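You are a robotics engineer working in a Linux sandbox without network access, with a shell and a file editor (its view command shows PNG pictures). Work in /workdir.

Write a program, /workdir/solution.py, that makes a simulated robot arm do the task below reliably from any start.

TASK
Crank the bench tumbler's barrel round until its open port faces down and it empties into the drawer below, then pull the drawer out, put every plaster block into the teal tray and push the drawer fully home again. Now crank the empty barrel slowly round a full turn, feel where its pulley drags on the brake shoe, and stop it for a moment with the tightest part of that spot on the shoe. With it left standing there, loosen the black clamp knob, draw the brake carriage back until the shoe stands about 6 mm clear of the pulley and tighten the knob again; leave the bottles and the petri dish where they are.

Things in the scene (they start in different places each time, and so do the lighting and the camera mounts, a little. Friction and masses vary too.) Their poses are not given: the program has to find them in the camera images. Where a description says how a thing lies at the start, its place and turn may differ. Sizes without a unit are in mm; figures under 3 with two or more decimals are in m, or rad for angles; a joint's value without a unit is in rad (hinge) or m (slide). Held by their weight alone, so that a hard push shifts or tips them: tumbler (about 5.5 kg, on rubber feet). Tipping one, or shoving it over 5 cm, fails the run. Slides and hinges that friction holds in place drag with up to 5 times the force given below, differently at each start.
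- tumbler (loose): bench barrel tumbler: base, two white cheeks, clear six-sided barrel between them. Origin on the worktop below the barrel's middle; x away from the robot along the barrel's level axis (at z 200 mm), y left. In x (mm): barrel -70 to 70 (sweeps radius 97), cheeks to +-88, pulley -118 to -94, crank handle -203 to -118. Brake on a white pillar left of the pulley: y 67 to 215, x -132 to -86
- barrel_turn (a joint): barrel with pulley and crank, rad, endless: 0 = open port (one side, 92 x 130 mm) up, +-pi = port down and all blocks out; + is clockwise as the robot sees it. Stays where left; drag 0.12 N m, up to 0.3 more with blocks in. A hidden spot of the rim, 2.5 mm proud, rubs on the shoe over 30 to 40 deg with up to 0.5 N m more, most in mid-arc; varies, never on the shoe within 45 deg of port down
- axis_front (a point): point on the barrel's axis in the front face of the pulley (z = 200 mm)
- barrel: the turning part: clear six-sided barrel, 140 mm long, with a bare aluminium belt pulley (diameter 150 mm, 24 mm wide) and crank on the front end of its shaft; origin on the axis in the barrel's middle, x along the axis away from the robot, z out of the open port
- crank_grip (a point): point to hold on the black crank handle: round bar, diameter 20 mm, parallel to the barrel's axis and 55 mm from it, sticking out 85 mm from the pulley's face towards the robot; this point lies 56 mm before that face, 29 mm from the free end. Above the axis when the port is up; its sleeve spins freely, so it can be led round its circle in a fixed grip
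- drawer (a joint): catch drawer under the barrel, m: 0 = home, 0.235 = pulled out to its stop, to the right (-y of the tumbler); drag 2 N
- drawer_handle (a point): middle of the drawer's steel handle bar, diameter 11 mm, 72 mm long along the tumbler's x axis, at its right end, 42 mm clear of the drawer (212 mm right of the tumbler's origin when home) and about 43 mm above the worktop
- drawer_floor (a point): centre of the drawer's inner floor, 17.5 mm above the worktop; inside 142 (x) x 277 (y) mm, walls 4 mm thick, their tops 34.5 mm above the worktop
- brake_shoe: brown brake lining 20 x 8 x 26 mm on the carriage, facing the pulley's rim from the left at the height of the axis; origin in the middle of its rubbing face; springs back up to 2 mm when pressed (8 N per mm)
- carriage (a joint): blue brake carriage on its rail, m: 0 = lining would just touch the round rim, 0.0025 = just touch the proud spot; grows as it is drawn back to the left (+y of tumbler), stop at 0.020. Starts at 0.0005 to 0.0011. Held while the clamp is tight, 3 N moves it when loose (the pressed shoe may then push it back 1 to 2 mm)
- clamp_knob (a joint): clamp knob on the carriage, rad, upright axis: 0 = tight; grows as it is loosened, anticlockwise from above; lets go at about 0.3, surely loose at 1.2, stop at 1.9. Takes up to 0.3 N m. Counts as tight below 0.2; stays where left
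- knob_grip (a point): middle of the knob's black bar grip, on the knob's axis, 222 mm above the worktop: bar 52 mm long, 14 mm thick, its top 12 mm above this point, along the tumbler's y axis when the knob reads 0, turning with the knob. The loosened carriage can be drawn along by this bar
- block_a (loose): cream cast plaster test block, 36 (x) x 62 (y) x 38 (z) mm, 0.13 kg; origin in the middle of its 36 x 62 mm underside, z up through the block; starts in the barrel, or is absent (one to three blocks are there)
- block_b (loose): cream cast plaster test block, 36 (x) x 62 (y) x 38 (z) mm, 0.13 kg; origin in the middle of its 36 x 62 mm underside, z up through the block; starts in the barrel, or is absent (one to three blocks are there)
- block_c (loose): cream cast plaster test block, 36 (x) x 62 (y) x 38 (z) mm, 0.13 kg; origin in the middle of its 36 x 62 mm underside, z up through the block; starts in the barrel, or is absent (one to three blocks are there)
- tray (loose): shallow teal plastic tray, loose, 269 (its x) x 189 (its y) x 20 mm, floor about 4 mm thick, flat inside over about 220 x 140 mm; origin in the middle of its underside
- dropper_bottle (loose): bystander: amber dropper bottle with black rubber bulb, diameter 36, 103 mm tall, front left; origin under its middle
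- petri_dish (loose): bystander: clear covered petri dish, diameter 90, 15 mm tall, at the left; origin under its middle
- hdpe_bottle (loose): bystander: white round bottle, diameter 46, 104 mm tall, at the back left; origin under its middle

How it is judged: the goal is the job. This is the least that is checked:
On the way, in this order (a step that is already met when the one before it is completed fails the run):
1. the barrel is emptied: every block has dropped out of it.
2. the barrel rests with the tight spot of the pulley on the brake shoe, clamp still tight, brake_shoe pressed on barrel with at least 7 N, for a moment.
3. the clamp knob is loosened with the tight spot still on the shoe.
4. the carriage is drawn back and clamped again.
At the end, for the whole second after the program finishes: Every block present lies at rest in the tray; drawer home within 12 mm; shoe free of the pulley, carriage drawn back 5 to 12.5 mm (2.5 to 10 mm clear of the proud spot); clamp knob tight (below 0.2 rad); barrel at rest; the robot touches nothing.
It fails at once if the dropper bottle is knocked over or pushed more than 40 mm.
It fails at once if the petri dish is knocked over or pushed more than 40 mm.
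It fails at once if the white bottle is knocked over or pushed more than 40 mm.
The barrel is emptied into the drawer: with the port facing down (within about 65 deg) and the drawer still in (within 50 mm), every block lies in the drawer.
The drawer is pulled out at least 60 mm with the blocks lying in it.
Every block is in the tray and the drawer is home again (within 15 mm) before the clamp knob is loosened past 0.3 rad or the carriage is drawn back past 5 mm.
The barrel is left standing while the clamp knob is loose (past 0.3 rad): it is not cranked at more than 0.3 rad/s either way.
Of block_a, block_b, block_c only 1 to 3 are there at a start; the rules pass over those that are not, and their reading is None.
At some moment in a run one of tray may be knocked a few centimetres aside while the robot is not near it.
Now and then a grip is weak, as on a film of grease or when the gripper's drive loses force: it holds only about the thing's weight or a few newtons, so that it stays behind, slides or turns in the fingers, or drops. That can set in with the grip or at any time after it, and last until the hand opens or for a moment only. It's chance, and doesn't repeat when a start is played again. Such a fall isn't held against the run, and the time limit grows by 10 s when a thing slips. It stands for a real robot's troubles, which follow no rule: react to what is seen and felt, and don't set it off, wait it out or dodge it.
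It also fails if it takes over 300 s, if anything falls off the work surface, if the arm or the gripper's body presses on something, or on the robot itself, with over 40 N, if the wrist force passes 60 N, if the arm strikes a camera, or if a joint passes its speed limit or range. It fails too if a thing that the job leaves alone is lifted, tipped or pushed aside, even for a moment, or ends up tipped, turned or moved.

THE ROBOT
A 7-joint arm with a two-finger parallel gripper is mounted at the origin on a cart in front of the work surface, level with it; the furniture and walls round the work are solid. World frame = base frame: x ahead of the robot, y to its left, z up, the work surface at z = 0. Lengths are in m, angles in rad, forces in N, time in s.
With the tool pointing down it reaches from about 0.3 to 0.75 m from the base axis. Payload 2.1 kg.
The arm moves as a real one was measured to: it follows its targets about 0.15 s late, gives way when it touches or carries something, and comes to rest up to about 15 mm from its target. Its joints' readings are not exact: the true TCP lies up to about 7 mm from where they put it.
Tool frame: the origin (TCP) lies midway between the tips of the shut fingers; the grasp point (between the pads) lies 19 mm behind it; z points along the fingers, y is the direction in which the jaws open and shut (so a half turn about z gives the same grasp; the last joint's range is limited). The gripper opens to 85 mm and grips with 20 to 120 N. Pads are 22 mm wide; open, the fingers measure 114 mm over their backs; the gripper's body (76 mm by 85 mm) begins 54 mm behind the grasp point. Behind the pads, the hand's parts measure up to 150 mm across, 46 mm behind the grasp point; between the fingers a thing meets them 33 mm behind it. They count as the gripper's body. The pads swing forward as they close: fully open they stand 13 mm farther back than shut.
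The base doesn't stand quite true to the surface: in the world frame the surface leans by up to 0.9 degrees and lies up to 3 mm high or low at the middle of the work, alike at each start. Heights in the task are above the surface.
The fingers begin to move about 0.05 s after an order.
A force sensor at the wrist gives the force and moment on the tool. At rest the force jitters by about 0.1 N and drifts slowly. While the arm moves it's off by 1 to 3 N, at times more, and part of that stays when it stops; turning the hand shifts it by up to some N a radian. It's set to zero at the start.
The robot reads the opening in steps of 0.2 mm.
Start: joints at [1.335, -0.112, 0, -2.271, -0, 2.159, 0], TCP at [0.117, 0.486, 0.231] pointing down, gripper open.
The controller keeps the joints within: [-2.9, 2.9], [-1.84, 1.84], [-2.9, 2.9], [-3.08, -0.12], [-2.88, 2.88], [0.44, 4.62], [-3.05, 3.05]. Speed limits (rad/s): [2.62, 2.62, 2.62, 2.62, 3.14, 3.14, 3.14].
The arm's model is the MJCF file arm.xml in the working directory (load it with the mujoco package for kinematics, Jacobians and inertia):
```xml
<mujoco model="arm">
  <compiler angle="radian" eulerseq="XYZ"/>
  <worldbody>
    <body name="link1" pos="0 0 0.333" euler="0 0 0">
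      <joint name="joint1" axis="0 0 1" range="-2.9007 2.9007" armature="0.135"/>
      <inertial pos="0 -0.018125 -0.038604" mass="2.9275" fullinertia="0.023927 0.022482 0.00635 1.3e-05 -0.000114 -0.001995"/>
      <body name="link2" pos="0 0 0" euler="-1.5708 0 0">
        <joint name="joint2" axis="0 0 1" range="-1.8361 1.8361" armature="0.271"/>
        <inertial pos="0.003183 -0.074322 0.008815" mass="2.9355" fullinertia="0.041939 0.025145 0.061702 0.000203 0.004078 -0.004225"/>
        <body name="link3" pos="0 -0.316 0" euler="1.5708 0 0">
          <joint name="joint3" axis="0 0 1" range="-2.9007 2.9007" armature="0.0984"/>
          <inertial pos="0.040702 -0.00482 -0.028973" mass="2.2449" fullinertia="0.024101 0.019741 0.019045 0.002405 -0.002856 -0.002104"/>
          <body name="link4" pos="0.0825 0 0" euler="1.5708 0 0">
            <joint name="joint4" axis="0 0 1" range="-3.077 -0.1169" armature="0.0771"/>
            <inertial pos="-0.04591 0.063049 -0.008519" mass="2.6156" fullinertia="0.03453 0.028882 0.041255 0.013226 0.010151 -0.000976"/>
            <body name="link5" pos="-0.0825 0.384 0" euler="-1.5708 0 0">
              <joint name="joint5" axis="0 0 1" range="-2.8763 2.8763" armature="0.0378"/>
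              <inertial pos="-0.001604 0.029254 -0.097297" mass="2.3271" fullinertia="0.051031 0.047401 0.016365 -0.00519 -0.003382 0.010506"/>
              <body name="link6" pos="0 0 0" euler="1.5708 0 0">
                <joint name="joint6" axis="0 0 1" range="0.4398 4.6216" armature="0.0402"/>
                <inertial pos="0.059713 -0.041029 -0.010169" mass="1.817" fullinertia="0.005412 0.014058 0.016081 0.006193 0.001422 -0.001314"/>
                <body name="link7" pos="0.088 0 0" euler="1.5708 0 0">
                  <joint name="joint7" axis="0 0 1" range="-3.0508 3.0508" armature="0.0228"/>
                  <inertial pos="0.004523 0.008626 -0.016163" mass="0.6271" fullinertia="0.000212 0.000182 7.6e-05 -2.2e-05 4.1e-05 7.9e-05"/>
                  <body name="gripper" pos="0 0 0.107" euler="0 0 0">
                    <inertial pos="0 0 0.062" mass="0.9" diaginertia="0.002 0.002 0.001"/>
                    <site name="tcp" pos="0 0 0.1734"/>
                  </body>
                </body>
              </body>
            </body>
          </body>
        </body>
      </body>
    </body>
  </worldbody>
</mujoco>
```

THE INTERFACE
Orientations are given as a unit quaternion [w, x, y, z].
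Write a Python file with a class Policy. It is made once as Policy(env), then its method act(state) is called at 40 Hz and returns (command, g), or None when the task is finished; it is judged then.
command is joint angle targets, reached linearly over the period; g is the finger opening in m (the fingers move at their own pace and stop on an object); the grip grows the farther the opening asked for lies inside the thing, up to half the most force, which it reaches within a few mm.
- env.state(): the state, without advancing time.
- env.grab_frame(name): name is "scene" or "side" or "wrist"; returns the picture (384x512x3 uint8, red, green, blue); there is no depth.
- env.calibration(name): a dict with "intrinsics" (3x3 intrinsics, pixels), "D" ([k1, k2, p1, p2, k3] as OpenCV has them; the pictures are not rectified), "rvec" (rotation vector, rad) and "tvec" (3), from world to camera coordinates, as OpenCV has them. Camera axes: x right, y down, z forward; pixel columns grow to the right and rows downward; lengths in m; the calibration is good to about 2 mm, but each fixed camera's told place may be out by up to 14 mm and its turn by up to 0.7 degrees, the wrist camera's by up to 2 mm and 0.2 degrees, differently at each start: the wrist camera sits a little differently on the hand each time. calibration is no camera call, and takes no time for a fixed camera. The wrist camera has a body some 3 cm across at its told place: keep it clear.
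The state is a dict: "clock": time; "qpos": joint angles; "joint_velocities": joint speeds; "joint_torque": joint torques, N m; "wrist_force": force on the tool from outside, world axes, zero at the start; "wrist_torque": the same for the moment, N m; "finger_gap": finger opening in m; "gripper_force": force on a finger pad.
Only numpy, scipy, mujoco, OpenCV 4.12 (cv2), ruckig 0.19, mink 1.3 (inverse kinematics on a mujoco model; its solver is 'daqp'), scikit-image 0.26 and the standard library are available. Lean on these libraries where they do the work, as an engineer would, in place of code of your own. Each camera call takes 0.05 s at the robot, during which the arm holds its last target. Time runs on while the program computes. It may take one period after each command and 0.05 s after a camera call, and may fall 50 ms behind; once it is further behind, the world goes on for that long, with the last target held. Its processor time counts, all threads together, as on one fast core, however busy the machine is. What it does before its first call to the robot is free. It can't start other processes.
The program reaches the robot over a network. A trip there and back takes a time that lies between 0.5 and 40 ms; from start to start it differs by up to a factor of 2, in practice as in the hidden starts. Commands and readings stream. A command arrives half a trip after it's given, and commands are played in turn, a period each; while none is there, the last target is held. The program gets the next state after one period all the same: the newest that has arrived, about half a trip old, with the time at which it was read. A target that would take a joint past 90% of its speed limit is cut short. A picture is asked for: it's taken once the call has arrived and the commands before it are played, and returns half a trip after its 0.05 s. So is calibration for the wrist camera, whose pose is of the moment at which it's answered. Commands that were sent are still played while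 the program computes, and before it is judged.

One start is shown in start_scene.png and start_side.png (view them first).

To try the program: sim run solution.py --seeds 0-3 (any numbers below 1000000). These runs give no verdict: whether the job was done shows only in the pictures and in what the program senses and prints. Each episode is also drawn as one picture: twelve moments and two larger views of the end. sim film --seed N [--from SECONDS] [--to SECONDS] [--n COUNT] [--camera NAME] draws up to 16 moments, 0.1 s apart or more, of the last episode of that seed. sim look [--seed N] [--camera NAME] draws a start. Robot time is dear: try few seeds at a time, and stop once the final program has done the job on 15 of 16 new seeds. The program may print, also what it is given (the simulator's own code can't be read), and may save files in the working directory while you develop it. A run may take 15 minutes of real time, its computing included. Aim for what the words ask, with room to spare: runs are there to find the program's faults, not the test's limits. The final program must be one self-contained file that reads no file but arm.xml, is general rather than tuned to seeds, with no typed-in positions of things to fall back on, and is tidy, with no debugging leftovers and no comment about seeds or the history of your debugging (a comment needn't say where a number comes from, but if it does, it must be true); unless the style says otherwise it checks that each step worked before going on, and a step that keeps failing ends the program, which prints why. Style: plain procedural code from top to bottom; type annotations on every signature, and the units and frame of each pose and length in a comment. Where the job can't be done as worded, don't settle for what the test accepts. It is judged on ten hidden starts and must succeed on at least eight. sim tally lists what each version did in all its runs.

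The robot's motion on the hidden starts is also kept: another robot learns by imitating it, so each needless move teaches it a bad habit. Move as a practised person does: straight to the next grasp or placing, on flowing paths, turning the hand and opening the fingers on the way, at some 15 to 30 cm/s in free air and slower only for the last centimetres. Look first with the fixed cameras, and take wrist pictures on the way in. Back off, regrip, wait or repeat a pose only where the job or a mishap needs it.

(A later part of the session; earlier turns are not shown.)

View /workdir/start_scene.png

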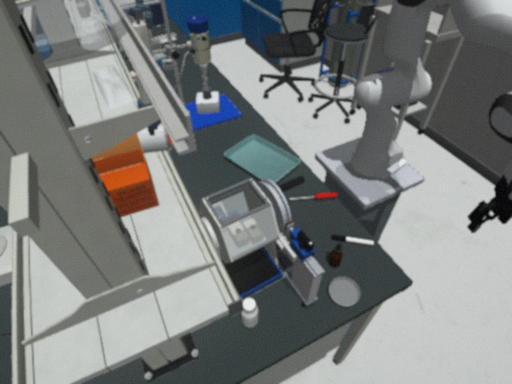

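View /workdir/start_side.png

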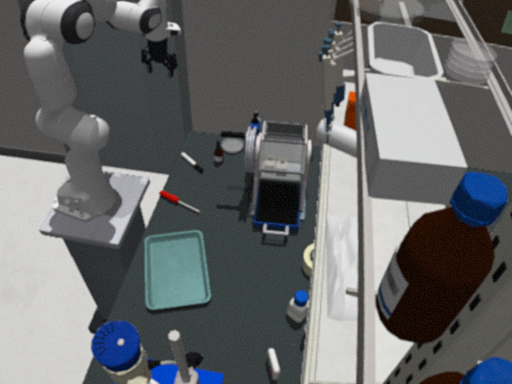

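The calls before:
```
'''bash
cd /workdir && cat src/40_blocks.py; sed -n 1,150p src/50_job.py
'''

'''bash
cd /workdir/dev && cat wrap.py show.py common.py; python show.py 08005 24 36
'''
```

```text
# ---------------------------------------------------------------- the blocks and the tray

# A block's pose is that of its middle, with y along its length. Its 36 and 38 mm sides are both taken as 37 mm.
BLOCK_HALF = np.array([0.0185, 0.031, 0.0185])
CORNER_SIGNS = box((-1, 1), (-1, 1), (-1, 1))
BLOCK_CORNERS = np.vstack([CORNER_SIGNS * (BLOCK_HALF - 0.002 * (1 - axis)) for axis in np.eye(3)])  # edges chamfered
BLOCK_EDGES = np.unique(np.vstack([CORNER_SIGNS * (BLOCK_HALF - 0.001) * (1 - axis * (1 - share))
                                   for axis in np.eye(3) for share in (0.27, 0.8)]), axis=0)  # points along the edges
TRAY_HALF, TRAY_FLAT_HALF = np.array([0.1345, 0.0945]), np.array([0.11, 0.07])  # m, tray frame: rim, flat floor
TRAY_FLOOR, TRAY_RIM = 0.004, 0.02  # m above the worktop
SHELF_FRONT, SHELF_UNDERSIDE = 0.735, 0.31  # m, world x and z: the fixed shelves and what juts out of them


class Box(NamedTuple):
    """An obstacle."""
    pose: Array  # of its middle
    half: Array  # half sizes, m, its own frame


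def distance_to(obstacle: Box, points: Array) -> Array:
    """Signed distances (m) from a box to world points."""
    beyond = np.abs(to_body(obstacle.pose, points)) - obstacle.half
    return np.linalg.norm(np.maximum(beyond, 0), axis=-1) + np.minimum(beyond.max(axis=-1), 0)


def slab(pose: Array, x: tuple[float, float], y: tuple[float, float], top: float) -> Box:
    """The box with these extents (m) that stands on the x-y plane of a body's frame."""
    low, high = np.array([x[0], y[0], 0]), np.array([x[1], y[1], top])
    return Box(np.r_[to_world(pose, (low + high) / 2), pose[3:6]], (high - low) / 2)


def walls(pose: Array, x: tuple[float, float], y: tuple[float, float], thickness: float, top: float) -> list[Box]:
    """The four walls of a bin with these outer extents (m, its own frame)."""
    return [slab(pose, (x[0], x[0] + thickness), y, top), slab(pose, (x[1] - thickness, x[1]), y, top),
            slab(pose, x, (y[0], y[0] + thickness), top), slab(pose, x, (y[1] - thickness, y[1]), top)]


def drawer_extent(tumbler: Array) -> tuple[tuple[float, float], tuple[float, float]]:
    """The drawer's outer x and y extents (m, tumbler frame) as it stands."""
    return (-DRAWER_HALF_WIDTH, DRAWER_HALF_WIDTH), (DRAWER_ENDS[0] - tumbler[DRAWER], DRAWER_ENDS[1] - tumbler[DRAWER])


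def fixtures(tumbler: Array, tray: Array) -> list[Box]:
    """What the hand must keep clear of round the blocks: drawer, handle, barrel, tray rim and the bench's shelves."""
    x, y = drawer_extent(tumbler)
    return [*walls(tumbler, x, y, 0.004, DRAWER_RIM), slab(tumbler, (-0.042, 0.042), (y[0] - 0.048, y[0]), 0.049),
            slab(tumbler, (-0.12, 0.09), (-0.08, 0.08), 0.3),
            *walls(tray, (-TRAY_HALF[0], TRAY_HALF[0]), (-TRAY_HALF[1], TRAY_HALF[1]), 0.015, TRAY_RIM),
            Box(np.array([SHELF_FRONT + 0.5, 0, SHELF_UNDERSIDE + 0.5, 0, 0, 0]), np.array([0.5, 1, 0.5]))]


def shelf_lean(x: float) -> float:
    """How far (rad) the wrist must lean towards the robot to miss the shelves, with the fingers at x (m, world)."""
    return float(np.clip(3 * (x - SHELF_FRONT + 0.14), 0, 0.4))


def in_drawer(points: Array, tumbler: Array) -> Array:
    """Which world points (m) lie over the drawer."""
    local, (x, y) = to_body(tumbler, points), drawer_extent(tumbler)
    return (np.abs(local[..., 0]) < x[1]) & (local[..., 1] > y[0]) & (local[..., 1] < y[1])


def in_tray(block: Array, tray: Array) -> bool:
    """Whether a block lies on the tray's floor, clear of its rim."""
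    return bool(np.all(np.abs(to_body(tray, to_world(block, BLOCK_CORNERS))[:, :2]) < TRAY_HALF - 0.012))


def floor_under(points: Array, tumbler: Array, tray: Array) -> Array:
    """World height (m) of the drawer's floor, the tray's floor or the worktop under world points."""
    over_tray = np.all(np.abs(to_body(tray, points)[..., :2]) < TRAY_HALF, axis=-1)
    worktop = points[..., 2] - to_body(tumbler, points)[..., 2]
    return worktop + np.where(in_drawer(points, tumbler), DRAWER_FLOOR, TRAY_FLOOR * over_tray)


def half_height(block: Array) -> float:
    """How far (m) a block reaches above and below its middle."""
    return float(np.abs(body_axes(block)[2]) @ BLOCK_HALF)


def fit_block(view: View, centre: Array, axes: Array) -> tuple[Array, float]:
    """A block's pose, refined from a flat guess (centre in m, world), and the share of its outline that is seen.

    Where the flat block fits badly it is also tried leaning, and taken so if that fits much better.
    """
    def parts(values: Array) -> Parts:  # position (m) and rotation vector (rad) from the guess, world frame
        return [(BLOCK_CORNERS @ (cv2.Rodrigues(values[3:])[0] @ axes).T + values[:3], CREAM)]

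    fit, support = refine(view, parts, np.r_[centre, 0, 0, 0], np.array([0.003, 0.003, 0.002, 0.01, 0.01, 0.1]), (5, 3, 3))
    if support < 0.55:
        level = [axis for axis in axes.T if abs(axis[2]) < 0.5]
        leaning, better = max((refine(view, parts, fit + np.r_[0, 0, 0.008, tilt * axis],
                                      np.array([0.006, 0.006, 0.008, 0.2, 0.2, 0.1]), (10, 6, 3))
                               for axis in level for tilt in (-0.3, 0.3)), key=lambda found: found[1])
        if better > max(0.65, support + 0.25):
            fit, support = leaning, better
    return np.r_[fit[:3], (Rotation.from_rotvec(fit[3:]) * Rotation.from_matrix(axes)).as_euler("xyz")], support


def paint(shape: tuple[int, ...], corners: Array) -> Array:
    """A mask of the convex hull of some pixel places."""
    return cv2.fillConvexPoly(np.zeros(shape, np.uint8), cv2.convexHull(np.round(corners).astype(np.int32)), 1)


def find_blocks(view: View, region: Array, tumbler: Array, tray: Array) -> list[tuple[Array, float]]:
    """Blocks that explain the cream patches over a region (corners, m, world), and the share of each outline seen."""
    shape = view.maps.shape[1:]
    cream = cv2.morphologyEx((view.maps[CREAM] > 0.5).astype(np.uint8), cv2.MORPH_OPEN, np.ones((5, 5), np.uint8))
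    contours, _ = cv2.findContours(cream, cv2.RETR_EXTERNAL, cv2.CHAIN_APPROX_SIMPLE)
    mask = cv2.drawContours(np.zeros(shape, np.uint8), contours, -1, 1, cv2.FILLED)
    inward, outward = (cv2.distanceTransform(side, cv2.DIST_L2, 5) for side in (mask, 1 - mask))
    depth = inward - outward  # pixels inside the patches
    view = View(np.tile(np.clip(0.5 + depth / 4, 0, 1), (len(view.maps), 1, 1)), view.projection)

    def read(image: Array, points: Array) -> Array:
        places = cv2.perspectiveTransform(points.astype(np.float32), view.projection)
        return cv2.remap(image, places, None, cv2.INTER_LINEAR, borderMode=cv2.BORDER_REPLICATE)

    low, high = region.min(axis=0), region.max(axis=0)
    spots = np.array(list(product(np.arange(low[0], high[0], 0.0035), np.arange(low[1], high[1], 0.0035), [low[2]])))
    spots[:, 2] = floor_under(spots, tumbler, tray)
    middle = region.mean(axis=0)
    width = np.linalg.norm(np.diff(pixels(view, middle + [[0, 0, 0], [0, 2 * BLOCK_HALF[0], 0]]), axis=0))  # pixels
    raised = (spots + [0, 0, 0.025])[None]
    over = read(paint(shape, pixels(view, region)).astype(np.float32), raised)[0] > 0.5
    spots = spots[over & (read(depth, raised)[0] > 0.36 * width)]
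    if not len(spots):
        return []

    # Try a block lying and standing, at every yaw, on every spot.
    lying = [Rotation.from_euler("z", yaw).as_matrix() for yaw in np.arange(0, np.pi, np.pi / 20)]
    standing = [Rotation.from_euler("xz", [np.pi / 2, yaw]).as_matrix() for yaw in np.arange(0, np.pi / 2, np.pi / 14)]
    trials = []
    for axes in lying + standing:
        centres = spots + [0, 0, np.abs(axes[2]) @ BLOCK_HALF]
        inside = read(depth, centres[:, None] + BLOCK_EDGES @ axes.T)
        scores = np.sum(np.exp(-(inside / 3.5) ** 2) - np.clip(-inside - 2.5, 0, 6) / 2, axis=1)
        trials += [(scores[index], centres[index], axes) for index in np.argsort(-scores)[:120] if scores[index] > 0]
    if not trials:
        return []
    scores, centres, axes = map(np.array, zip(*trials))
    edges = centres[:, None] + BLOCK_EDGES @ axes.transpose(0, 2, 1)

    # Take the best fit, refine it, rule out what it overlaps, and go on while cream is left unexplained.
    blocks, unexplained = [], mask.astype(np.float32)
    while len(blocks) < 3:
        fresh = read(unexplained, 0.7 * edges + 0.3 * centres[:, None]).mean(axis=1)
        merit = np.where(fresh > 0.4, scores + 8 * fresh, -np.inf)
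        best = int(np.argmax(merit))
        if not np.isfinite(merit[best]):
            break
        block, support = fit_block(view, centres[best], axes[best])
        blocks.append((block, support))
        unexplained *= 1 - paint(shape, pixels(view, to_world(block, BLOCK_CORNERS)))
        scores[distance_to(Box(block, BLOCK_HALF), 0.8 * edges + 0.2 * centres[:, None]).min(axis=1) < -0.002] = -np.inf
    return blocks


class Grasp(NamedTuple):
    """A way to take a block."""
    pose: Array  # hand pose
    width: float  # m of block between the pads
    opening: float  # m on the way in
    block: Array  # the block's pose


def fingertip(gap: float) -> float:
    """How far (m) the fingertips stand beyond the grasp point at a gap (m) between the pads."""
    return GRASP_DEPTH - 0.013 * (gap / FULLY_OPEN) ** 2


def hand_points(pose: Array, opening: float) -> Array:
    """World points (m) that outline the hand at a pose and an opening (m), its upper parts also after a lift."""
    pads = product((-0.011, 0, 0.011), opening / 2 + np.array([0, 0.007, 0.0145]),
                   fingertip(opening) - np.array([0, 0.012, 0.03]))
    knuckles = product((-0.018, 0, 0.018), (opening / 2 + 0.01, 0.055, 0.07), (-0.035, -0.05))
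    finger = np.array([*pads, *knuckles])
    camera, wrist = box((-0.095, -0.06), (-0.03, 0.01), (-0.14, -0.11)), box((-0.05, 0.08), (-0.05, 0.08), (-0.21, -0.15))
    points = pose[:3] + np.vstack([finger, finger * [1, -1, 1], camera, wrist]) @ tool_axes(pose).T
    return np.vstack([points, points[-len(camera) - len(wrist):] + [0, 0, 0.06]])


def best_grasp(blocks: list[Array], others: list[Box], missed: list[Array], tumbler: Array, tray: Array) -> Grasp:
    """The grasp from above, on any of the blocks, that leaves the hand most room and turns it least.

    Grasps like the missed ones (hand poses) are put last.
    """
    grasps, merits, owners = [], [], []
    for index, block in enumerate(blocks):
        axes = body_axes(block)
        top, floor = block[2] + half_height(block), float(floor_under(block[:3], tumbler, tray))
        for side, flip in product(np.flatnonzero(np.abs(axes[2]) < 0.75), (1, -1)):
            width, yaw = 2 * BLOCK_HALF[side], np.arctan2(-flip * axes[0, side], flip * axes[1, side])
            if abs(yaw) > 1.9:
                continue
            across = np.array([np.cos(yaw), np.sin(yaw)])  # in the pads' plane
            lean = shelf_lean(block[0]) * across[0] * np.array([across[1], -across[0]])
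            for margin, depth, slide in product((0.011, 0.006), (0.028, 0.018), (0, -0.006, 0.006)):
                height = max(top - depth, floor + 0.007) + fingertip(width)
                pose = np.r_[block[:2] + slide * across, height, lean, yaw]
                grasps.append(Grasp(pose, width, width + 2 * margin, block))
                misses = sum(np.linalg.norm((pose - old) * LEVER) < 0.02 for old in missed)
                merits.append(0.6 * margin + 0.15 * depth - 0.3 * abs(slide) + 0.1 * top - 0.002 * abs(yaw)
                              - 0.02 * abs(axes[2, side]) - 0.03 * block[0] - 0.015 * misses)
                owners.append(index)
    points = np.array([hand_points(grasp.pose, grasp.opening) for grasp in grasps])
    rooms = [distance_to(obstacle, points).min(axis=1) for obstacle in others]
    rooms += [np.where(np.array(owners) == index, np.inf, distance_to(Box(block, BLOCK_HALF), points).min(axis=1))
              for index, block in enumerate(blocks)]
    return grasps[np.argmax(merits + 2 * np.minimum(np.min(rooms, axis=0), 0.007))]


def tray_parts(tray: Array) -> Parts:
    """The tray's rim, with its rounded corners."""
    rim = np.vstack([disc((*(sign * (TRAY_HALF - 0.02)), TRAY_RIM - 0.001), 0.02, 2) for sign in CORNER_SIGNS[::2, :2]])
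    return placed(tray, [(rim, TEAL)])


def find_tray(view: View, last: Array | None) -> Array:
    """The tray's pose as the side camera has it, sought first near where it was last seen.

    While the arm hides most of it, it is taken to lie where it lay.
    """
    def plate(x: Array, y: Array) -> Array:
        depth = np.minimum(TRAY_HALF[0] - np.abs(x), TRAY_HALF[1] - np.abs(y))  # m inside the rim
        inner, outer = (depth > 0) & (depth < 0.03), (depth < 0) & (depth > -0.015)
        return inner / inner.sum() - outer / outer.sum()

    doubt = np.array([0.01, 0.01, 0, 0, 0, 0.1])
    fits = [] if last is None else [refine(view, tray_parts, last, doubt, (5, 3))]
    if not fits or fits[0][1] < 0.5:
        rough, _ = match_from_above(view, view.maps[TEAL], TRAY_RIM, plate, 0.185, np.arange(0, np.pi, np.pi / 20))
        fits.append(refine(view, tray_parts, rough, doubt))
    tray, support = max(fits, key=lambda fit: fit[1])
    if support > 0.3:
        return tray
    if last is None:
        raise Failure("the side camera does not show the tray")
    return last


def drawer_room(tumbler: Array, tray: Array) -> float:
    """How far (m) the drawer can come out before it, or the fingers on its handle, meet the tray."""
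    plate = np.array(list(product(*(np.linspace(-half, half, 25) for half in TRAY_HALF - 0.003), [0])))
    x, y, _ = to_body(tumbler, to_world(tray, plate)).T
    front = np.where(np.abs(x) < 0.04, HANDLE[1], DRAWER_ENDS[0]) - 0.01
    return float(np.min((front - y)[np.abs(x) < DRAWER_HALF_WIDTH + 0.008], initial=np.inf))


def tray_shift(tumbler: Array, tray: Array, room: float) -> Array:
    """The shortest shift (m, tray frame), about square to one of its walls, that gives the drawer room (m)."""
    angles = np.add.outer(np.arange(4) * np.pi / 2, (0, -0.35, 0.35)).ravel()
    ways = np.c_[np.cos(angles), np.sin(angles), 0 * angles]
    onward = (ways @ body_axes(tray).T @ body_axes(tumbler))[:, :2]
    for distance, way in product(np.arange(0.01, 0.25, 0.01), ways[np.all(onward < [0.1, 0.4], axis=1)]):
        if drawer_room(tumbler, np.r_[to_world(tray, distance * way), tray[3:]]) >= room:
            return (distance + 0.015) * way
    raise Failure("there is no place for the tray beside the drawer")


def free_place(view: View, tray: Array) -> Array:
    """Where (m, tray frame) a block that lies along the tray's y has bare floor round it, far end first."""
    left = np.sign(body_axes(tray)[1, 0]) or 1.0  # the end of the tray's x that is farther from the side camera
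    places = np.array([(left * x, y, TRAY_FLOOR) for x in np.arange(0.068, -0.07, -0.004) for y in (0, -0.015, 0.015)])
    patch = np.array(list(product(np.linspace(-0.042, 0.042, 22), np.linspace(-0.04, 0.04, 11), [0])))
    seen = pixels(view, to_world(tray, places[:, None] + patch))
    bare = sample(view, np.full(len(places), TEAL), seen.transpose(0, 2, 1)) > 0.35
    closeness = np.exp(-(patch[:, 0] / 0.035) ** 2)
    return places[np.argmin(np.round(~bare @ closeness / 2))]


# ---------------------------------------------------------------- the job

ATTEMPTS = 4  # tries at any one step
LEAN = 0.2  # rad that the wrist leans towards the robot at the crank and at the drawer's handle
HEADROOM = 0.04  # m between a carried block, or the fingertips, and what they pass over
LEAST_GRIP = 0.03  # m; fingers that are nearer together hold no block
DRAWER_OUT, DRAWER_ENOUGH = 0.2, 0.145  # m: the usual pull, and the least that brings the blocks clear of the barrel
BESIDE_BARREL, BELOW_BARREL = -0.195, -0.16  # m, tumbler y: how far left the hand may go at these heights
KNOB_LOOSE, KNOB_TIGHT = np.pi / 2, -0.02  # rad
KNOB_OPENING = 0.028  # m; wider fingers would meet the carriage's post
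SHOE_GAP = 0.006  # m to be left between the shoe and the proud spot


def hand_at(tumbler: Array, point: Any, lean: float, yaw: float = 0.0) -> Array:
    """The hand pose with the grasp point at a point (m, tumbler frame), leaning back and turned from x (rad)."""
    heading = tumbler[5]
    return np.r_[to_world(tumbler, point), lean * np.sin(heading), -lean * np.cos(heading), heading + yaw]


def raised(pose: Array, height: float) -> Array:
    """The hand pose moved straight up or down to a height (m, world)."""
    return np.r_[pose[:2], height, pose[3:]]


def view_from(robot: Robot, way: list[Leg], pose: Array) -> Steps[View]:
    """Go by way of some legs to a hand pose, opening the fingers, and take a wrist picture there."""
    if not (yield from move(robot, [*way, (pose, FAST)], FULLY_OPEN)):
        yield from move(robot, [(backed(robot.pose, 0.06), SLOW)], limit=40.0)
        if not (yield from move(robot, [(pose, FAST)], FULLY_OPEN)):
            raise Failure("something is in the hand's way")
    yield from settle(robot)
    return look(robot, "wrist")


def take(robot: Robot, way: list[Leg], pose: Array, opening: float) -> Steps[float]:
    """Slide the fingers, open by opening (m), over a thing at a hand pose and shut them.

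    Returns the width (m) of what they hold, or 0 if they ran into something on the way in.
    """
    if not way:
        robot.opening = opening
    if not (yield from move(robot, [*way, (backed(pose, 0.06 if way else 0.035), FAST), (pose, SLOW)], opening, 10.0)):
        return 0.0
    yield from settle(robot)
    return (yield from set_fingers(robot, 0.0))


def let_go(robot: Robot, opening: float) -> Steps[list[Leg]]:
    """Open the fingers (m) and return the leg that draws them clear."""
    yield from set_fingers(robot, opening)
    return [(backed(robot.pose, 0.055), FAST)]


def crank_pose(tumbler: Array, turn: float) -> Array:
    """The hand pose that holds the crank handle at a turn (rad) of the barrel."""
    return hand_at(tumbler, round_axis(CRANK_GRIP, CRANK_RADIUS, turn), LEAN)


def grip_crank(robot: Robot, tumbler: Array, way: list[Leg], rough: bool) -> Steps[Array]:
    """Look at the crank on the way in, grip it and return the new estimate of the tumbler."""
    for attempt in range(ATTEMPTS):
        _, y, z = round_axis(0, CRANK_RADIUS, tumbler[TURN] if attempt == 0 else 0.0)
        view = yield from view_from(robot, way, hand_at(tumbler, [-0.195, y + 0.015 * attempt, z + 0.1], LEAN))
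        seen, support = fit_crank(view, tumbler, rough or attempt > 1)
        way = []
        if support > 0.35:
            tumbler = seen
            held = yield from take(robot, [], crank_pose(tumbler, tumbler[TURN]), 0.05)
            if abs(held - CRANK_WIDTH) < 0.005:
                robot.opening = CRANK_WIDTH - 0.0035  # no tighter, or a handle that slid behind the pads would be crushed
                return tumbler
            print("The fingers missed the crank handle.")
            way = yield from let_go(robot, 0.05)
    raise Failure("the crank handle could not be found and gripped")


def turn_crank(robot: Robot, tumbler: Array, goal: float, speed: float) -> Steps[Stroke]:
    """Lead the gripped crank to a turn (rad) at a speed (rad/s) and note in the estimate where it stops."""
    stroke = yield from lead(robot, lambda turn: crank_pose(tumbler, turn), tumbler[TURN], goal, speed,
                             stray=0.009, slack=0.002)
    tumbler[TURN] = stroke.places[-1]
    return stroke


def empty_barrel(robot: Robot, tumbler: Array) -> Steps[tuple[Array, list[Leg]]]:
    """Crank the port down, clockwise so that the blocks slide out towards the drawer's handle."""
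    way = []
    for attempt in range(ATTEMPTS):
        tumbler = yield from grip_crank(robot, tumbler, way, rough=attempt == 0)
        tumbler[TURN] = wrapped(tumbler[TURN] - np.pi / 2) + np.pi / 2
        stroke = yield from turn_crank(robot, tumbler, np.pi, 1.3)
        way = yield from let_go(robot, 0.045)
        if not stroke.trouble:
            return tumbler, way
        print(f"Cranking the port down: {stroke.trouble}.")
    raise Failure("the barrel could not be cranked to port down")


@dataclass
class Bench:
    """What is known of the bench to the right of the barrel."""
    tumbler: Array  # the estimate that holds for the arm's posture there
    bias: Array  # m, world: added to a pose from the side camera, it gives the pose for the arm
    seen_tray: Array | None = None  # the tray's pose as the side camera has it


def watch_tray(robot: Robot, bench: Bench) -> tuple[Array, View]:
    """The tray's pose, and the side view that shows it; it may have been knocked aside since the last look."""
    view = look(robot, "side")
    bench.seen_tray = find_tray(view, bench.seen_tray)
    return bench.seen_tray + bench.bias, view


def draw_tray_aside(robot: Robot, way: list[Leg], tray: Array, shift: Array) -> Steps[list[Leg]]:
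    """Hook the shut fingers behind the tray's leading wall and draw it along by a shift (m, tray frame)."""
    pull = shift / np.linalg.norm(shift)
    inside = pull * np.min((TRAY_FLAT_HALF - 0.015) / np.maximum(np.abs(pull[:2]), 1e-6))
    inside[2] = TRAY_FLOOR + 0.006 + GRASP_DEPTH
    start, end = (np.r_[to_world(tray, place), 0, 0, robot.pose[5]] for place in (inside, inside + 0.015 * pull + shift))
    yield from move(robot, [*way, (raised(start, start[2] + 0.035), FAST), (start, SLOW)], 0.0, 12.0)
    yield from move(robot, [(robot.pose + end - start, 0.12)], limit=15.0)
    yield from settle(robot)
    return [(raised(robot.pose - 0.2 * (end - start), TRAY_RIM + HEADROOM + GRASP_DEPTH), FAST)]


def handle_pose(tumbler: Array, out: float) -> Array:
    """The hand pose that holds the drawer's handle, with the drawer out by this much (m)."""
    return hand_at(tumbler, HANDLE + [0, -out, 0.005], max(LEAN, shelf_lean(tumbler[0])))


def see_drawer(robot: Robot, bench: Bench, way: list[Leg], pose: Array) -> Steps[View]:
    """Look at the drawer from a hand pose and bring the estimate up to date."""
    view = yield from view_from(robot, way, pose)
    bench.tumbler, support = fit_drawer(view, bench.tumbler)
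    if support < 0.2:
        raise Failure("the drawer is not where it should be")
    return view


def slide_drawer(robot: Robot, bench: Bench, way: list[Leg], goal: float) -> Steps[list[Leg]]:
    """Take the drawer by its handle and slide it to goal (m out); at 0 it is pushed on until it is felt to seat."""
    for _ in range(ATTEMPTS):
        was_home = bench.tumbler[DRAWER] == 0
        yield from see_drawer(robot, bench, way, backed(handle_pose(bench.tumbler, bench.tumbler[DRAWER]), 0.09))
        tumbler = bench.tumbler
        if was_home:  # so the slide that was seen is the error of the estimate
            tumbler[:3], tumbler[DRAWER] = to_world(tumbler, [0, -tumbler[DRAWER], 0]), 0
        trouble = "the fingers missed the handle"
        held = yield from take(robot, [], handle_pose(tumbler, tumbler[DRAWER]), 0.036)
        if abs(held - HANDLE_WIDTH) < 0.005:
```

```text

# ---- development logging (not part of the solution)
import pickle as _pk, time as _tm, traceback as _tb
np.set_printoptions(precision=4, suppress=True, linewidth=170)
_L = dict(ticks=[], pics=[], calls=[])
_now = [0.0]
class _Env:
    def __init__(s, e): s.e = e
    def state(s): return s.e.state()
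    def grab_frame(s, n): s.im = s.e.grab_frame(n); return s.im
    def calibration(s, n):
        c = s.e.calibration(n); _L['pics'].append((n, s.im, c, _now[0])); return c
def _rec(name):
    f = globals()[name]
    def g(*a, **k):
        args = [x.copy() if isinstance(x, np.ndarray) else (None if isinstance(x, (View, Robot)) else x) for x in a]
        t = _tm.process_time(); r = f(*a, **k)
        import copy
        _L['calls'].append((name, len(_L['pics']) - 1, args, copy.deepcopy(r), _tm.process_time() - t, _now[0])); return r
    globals()[name] = g
for _n in 'spot_tumbler fit_crank fit_drawer fit_clamp find_blocks find_tray fit_tray tight_spot best_grasp free_place tray_shift'.split():
    if _n in globals(): _rec(_n)
_lead = lead
def lead(*a, **k):
    t = _now[0]; r = yield from _lead(*a, **k); _L['calls'].append(('lead', -1, a[2:], tuple(r), _now[0] - t, t)); return r
_print = print
def print(*a): _print('[%.1f]' % _now[0], *a)
_P = Policy
class Policy(_P):
    def __init__(s, env):
        s.id = '%05d' % (int(abs(env.calibration('scene')['tvec'][0]) * 1e7) % 100000); _print('log', s.id)
        super().__init__(_Env(env))
    def act(s, st):
        _now[0] = st['clock']
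        try: r = super().act(st)
        except Exception: _print(_tb.format_exc()); r = None
        if r is not None:
            if '_fault' in globals(): r = _fault(s.robot, st, r)
            _L['ticks'].append((st, r, s.robot.pose.copy(), felt_pose(s.robot), s.robot.trim.copy()))
        if r is None:
            for n in ('side', 'scene', 'wrist'): s.robot.env.grab_frame(n); s.robot.env.calibration(n)
        if r is None or len(_L['ticks']) % 400 == 0: _pk.dump(_L, open('data/log_%s.pkl' % s.id, 'wb')) if r is None or _PERIODIC else None
        return r
_PERIODIC = False
import sys; sys.path.insert(0,'/workdir')
from common import *
import solution as S
sys.modules['program']=S
def load(i): return pickle.load(open('/workdir/data/log_%s.pkl'%i,'rb'))
def traces(L,t0=0,t1=1e9,fn='/tmp/b.png'):
    T=L['ticks']; t=np.array([x[0]['clock'] for x in T]); ref=np.array([x[2] for x in T]); act=np.array([x[3] for x in T]); k=(t>=t0)&(t<=t1)
    lag=np.r_[np.repeat(ref[:1],4,0),ref[:-4]]; e=(act-lag)*1e3
    sp=np.r_[0,np.linalg.norm(np.diff(act[:,:3],axis=0),axis=1)/np.maximum(np.diff(t),.01)]
    plot(fn,[('pos, speed',t[k],np.c_[act[:,:3],sp][k]),('err mm',t[k],e[k,:3]),('rot err mrad',t[k],e[k,3:]),('F',t[k],np.array([x[0]['wrist_force'] for x in T])[k]),('Mz, gap cm, gripforce/10',t[k],np.array([[x[0]['wrist_torque'][2],x[0]['finger_gap']*100,x[0]['gripper_force']/10] for x in T])[k])])
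def montage(L,idx=None,fn='/tmp/a.png',cols=4):
    ims=[cv2.putText(p[1][:,:,::-1].copy(),'%d t=%.1f'%(i,p[3]),(5,15),0,.5,(0,255,255)) for i,p in enumerate(L['pics']) if idx is None or i in idx]; grid(ims,fn,cols)
def grid(ims,fn='/tmp/a.png',cols=4):
    ims=ims+[ims[0]*0]*(-len(ims)%cols); cv2.imwrite(fn,np.vstack([np.hstack(ims[i:i+cols]) for i in range(0,len(ims),cols)]))
if __name__=='__main__':
    L=load(sys.argv[1]); traces(L,*map(float,sys.argv[2:])); montage(L)
def summary(L):
    for n,i,a,r,dt,t in L['calls']:
        if n=='lead': print('%5.1f lead %.3f->%.3f end %.4f %r dur %.1f drag med %.1f max %.1f'%(t,a[0],a[1],r[1][-1],r[0],dt,np.median(r[2]),r[2].max()))
        elif n=='find_blocks': print('%5.1f blocks pic %d'%(t,i),[(b.round(3).tolist(),round(s,2)) for b,s in r],'%.2fs'%dt)
        elif n=='best_grasp': print('%5.1f grasp'%t,r.pose,round(r.width,3),round(r.opening,3),'%.2fs'%dt)
        else: print('%5.1f'%t,n,'pic',i,*(r if isinstance(r,tuple) else [r]),'%.2fs'%dt)
if __name__=='__main__': summary(L)
import numpy as np, mujoco, cv2, pickle, glob
from scipy.spatial.transform import Rotation as Rot
m=mujoco.MjModel.from_xml_path('/workdir/arm.xml'); d=mujoco.MjData(m)
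def fk(q):
    d.qpos[:]=q; mujoco.mj_kinematics(m,d); T=np.eye(4); T[:3,3]=d.site_xpos[0]; T[:3,:3]=d.site_xmat[0].reshape(3,3); return T
def camT(c):
    R=cv2.Rodrigues(c['rvec'])[0]; T=np.eye(4); T[:3,:3]=R.T; T[:3,3]=-R.T@c['tvec']; return T
def proj(c,P): return cv2.projectPoints(np.asarray(P,float).reshape(-1,3),c['rvec'],c['tvec'],c['intrinsics'],c['D'])[0].reshape(-1,2)
def ray(c,uv):
    x=cv2.undistortPoints(np.array(uv,float).reshape(-1,1,2),c['intrinsics'],c['D']).reshape(-1,2); T=camT(c)
    return T[:3,3], np.c_[x,np.ones(len(x))]@T[:3,:3].T
def onz(c,uv,z):
    o,r=ray(c,uv); return o+r*((z-o[2])/r[:,2:3])
def tri(cs,uvs):
    A=np.zeros((3,3)); b=np.zeros(3)
    for c,uv in zip(cs,uvs):
        o,r=ray(c,uv); r=r[0]/np.linalg.norm(r[0]); M=np.eye(3)-np.outer(r,r); A+=M; b+=M@o
    return np.linalg.solve(A,b)
np.set_printoptions(precision=4,suppress=True,linewidth=160)
def crop(im,x0,y0,x1,y1,f=6,gamma=0.7):
    a=(255*(im[y0:y1,x0:x1,::-1]/255.)**gamma).astype(np.uint8)
    return cv2.resize(a,None,fx=f,fy=f,interpolation=cv2.INTER_CUBIC)
def plot(fn,panels,W=1600,H=260):
    cols=[(0,0,220),(0,150,0),(220,0,0),(0,150,200),(180,0,180),(150,150,0),(0,0,0)]
    out=[]
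    for title,x,Y in panels:
        x=np.asarray(x,float); Y=np.asarray(Y,float).reshape(len(x),-1); im=np.full((H,W,3),255,np.uint8)
        lo,hi=np.nanmin(Y),np.nanmax(Y); hi+=1e-9; x0,x1=x.min(),x.max()
        fx=lambda v:60+(v-x0)/(x1-x0)*(W-70); fy=lambda v:H-20-(v-lo)/(hi-lo)*(H-35)
        def ticks(a,b,n):
            s=10**np.floor(np.log10((b-a)/n)); s*=[k for k in (1,2,5,10) if (b-a)/(s*k)<=n][0]; return np.arange(np.ceil(a/s)*s,b,s)
        for v in ticks(lo,hi,8): cv2.line(im,(60,int(fy(v))),(W,int(fy(v))),(225,225,225)); cv2.putText(im,'%.4g'%round(v,8),(2,int(fy(v))+4),0,.4,(0,0,0))
        for v in ticks(x0,x1,25): cv2.line(im,(int(fx(v)),0),(int(fx(v)),H-20),(225,225,225)); cv2.putText(im,'%.4g'%round(v,8),(int(fx(v))-8,H-5),0,.4,(0,0,0))
        for k in range(Y.shape[1]): cv2.polylines(im,[np.c_[fx(x),fy(Y[:,k])].astype(np.int32)],False,cols[k%7],1,cv2.LINE_AA)
        cv2.putText(im,title,(70,14),0,.5,(0,0,0)); out.append(im)
    cv2.imwrite(fn,np.vstack(out))
  0.0 spot_tumbler pic 0 [ 0.623   0.168   0.      0.      0.     -0.02    0.      0.      0.0008  0.    ] 0.12s
  2.4 fit_crank pic 1 [ 0.6415  0.1448  0.005  -0.0035 -0.001  -0.0571 -0.0239  0.      0.0008  0.    ] 0.768595041322314 0.42s
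  4.1 lead -0.024->3.142 end 3.2491 '' dur 3.0 drag med 11.0 max 21.2
  7.5 find_tray pic 2 [ 0.3827 -0.2427  0.      0.      0.      2.5066] 0.12s
  9.8 fit_drawer pic 3 [ 0.6422  0.1445  0.0023 -0.0029 -0.0006 -0.0551  3.2491 -0.0084  0.0008  0.    ] 0.4942528735632184 0.02s
 11.3 lead 0.000->0.200 end 0.2019 '' dur 1.8 drag med 3.5 max 6.0
 15.1 fit_drawer pic 4 [ 0.6436  0.1529  0.0014 -0.0032 -0.0011 -0.0573  3.2491  0.2056  0.0008  0.    ] 0.6909090909090909 0.03s
 15.1 blocks pic 4 [([0.663, -0.132, 0.039, 0.0, 0.0, 3.016], 0.66), ([0.586, -0.123, 0.038, -0.001, -0.082, -0.05], 0.94), ([0.631, -0.073, 0.051, 1.571, 0.0, -0.047], 0.67)] 0.10s
 15.1 grasp [ 0.6313 -0.0734  0.0803 -0.0051 -0.1087 -0.047 ] 0.037 0.059 0.08s
 16.7 find_tray pic 5 [ 0.3858 -0.2382  0.      0.      0.      2.5072] 0.01s
 16.7 free_place pic 5 [0.068 0.    0.004] 0.00s
 19.9 find_tray pic 6 [ 0.398  -0.2218  0.      0.      0.      2.5102] 0.13s
 19.9 grasp [ 0.5859 -0.1231  0.0422 -0.     -0.     -0.0497] 0.062 0.084 0.08s
 23.2 find_tray pic 7 [ 0.3975 -0.2216  0.      0.      0.      2.5059] 0.00s
 23.2 free_place pic 7 [ 0.004 -0.015  0.004] 0.00s
 26.1 find_tray pic 8 [ 0.3977 -0.2218  0.      0.      0.      2.5099] 0.01s
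 26.1 grasp [ 0.6633 -0.1322  0.0411 -0.0254 -0.2016 -0.1251] 0.062 0.084 0.02s
 29.3 find_tray pic 9 [ 0.3975 -0.2214  0.      0.      0.      2.5079] 0.01s
 29.3 free_place pic 9 [-0.068  0.     0.004] 0.00s
 31.0 fit_drawer pic 10 [ 0.644   0.1528  0.0011 -0.0035 -0.0014 -0.0578  3.2491  0.2057  0.0008  0.    ] 0.7515151515151515 0.02s
 31.0 blocks pic 10 [([0.663, -0.136, 0.038, -0.0, 0.0, 3.009], 0.68)] 0.02s
 31.0 grasp [ 0.6626 -0.1361  0.0407 -0.0265 -0.1994 -0.1322] 0.062 0.084 0.02s
 32.7 find_tray pic 11 [ 0.3972 -0.2215  0.      0.      0.      2.5077] 0.01s
 32.7 free_place pic 11 [-0.068  0.     0.004] 0.00s
 35.8 find_tray pic 12 [ 0.3975 -0.2219  0.      0.      0.      2.5116] 0.00s
 37.4 fit_drawer pic 13 [ 0.6455  0.1527 -0.0006 -0.0023 -0.001  -0.0551  3.2491  0.2042  0.0008  0.    ] 0.5229885057471264 0.02s
 39.0 lead 0.204->-0.007 end -0.0043 '' dur 2.1 drag med 4.0 max 8.6
 43.8 fit_crank pic 14 [ 0.64    0.1499  0.0045 -0.0052 -0.0007 -0.0484  3.1387  0.      0.0008  0.    ] 0.6264367816091954 0.18s
 45.5 lead 3.139->9.422 end 9.4359 '' dur 11.0 drag med 8.5 max 17.4
 56.5 tight_spot pic 14 7.372668962247061 8.390644775838584 8.732115975985959 0.00s
 56.5 lead 9.436->7.373 end 7.4073 '' dur 3.4 drag med 8.7 max 17.6
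 62.9 fit_clamp pic 15 [ 0.6409  0.1489  0.0045 -0.0058 -0.0002 -0.0491  7.4073  0.      0.0008 -0.0155] 0.5477707006369427 0.10s
 64.2 lead -0.015->1.571 end 1.5727 '' dur 1.8 drag med 1.1 max 1.2
 66.1 lead 0.150->0.159 end 0.1582 '' dur 1.7 drag med 8.8 max 12.4
 67.8 lead 1.573->-0.020 end -0.0158 '' dur 1.8 drag med 1.3 max 2.4
 70.9 fit_clamp pic 16 [ 0.6409  0.1489  0.0045 -0.006   0.0007 -0.0492  7.4073  0.      0.0082 -0.0096] 0.5283018867924528 0.08s
```

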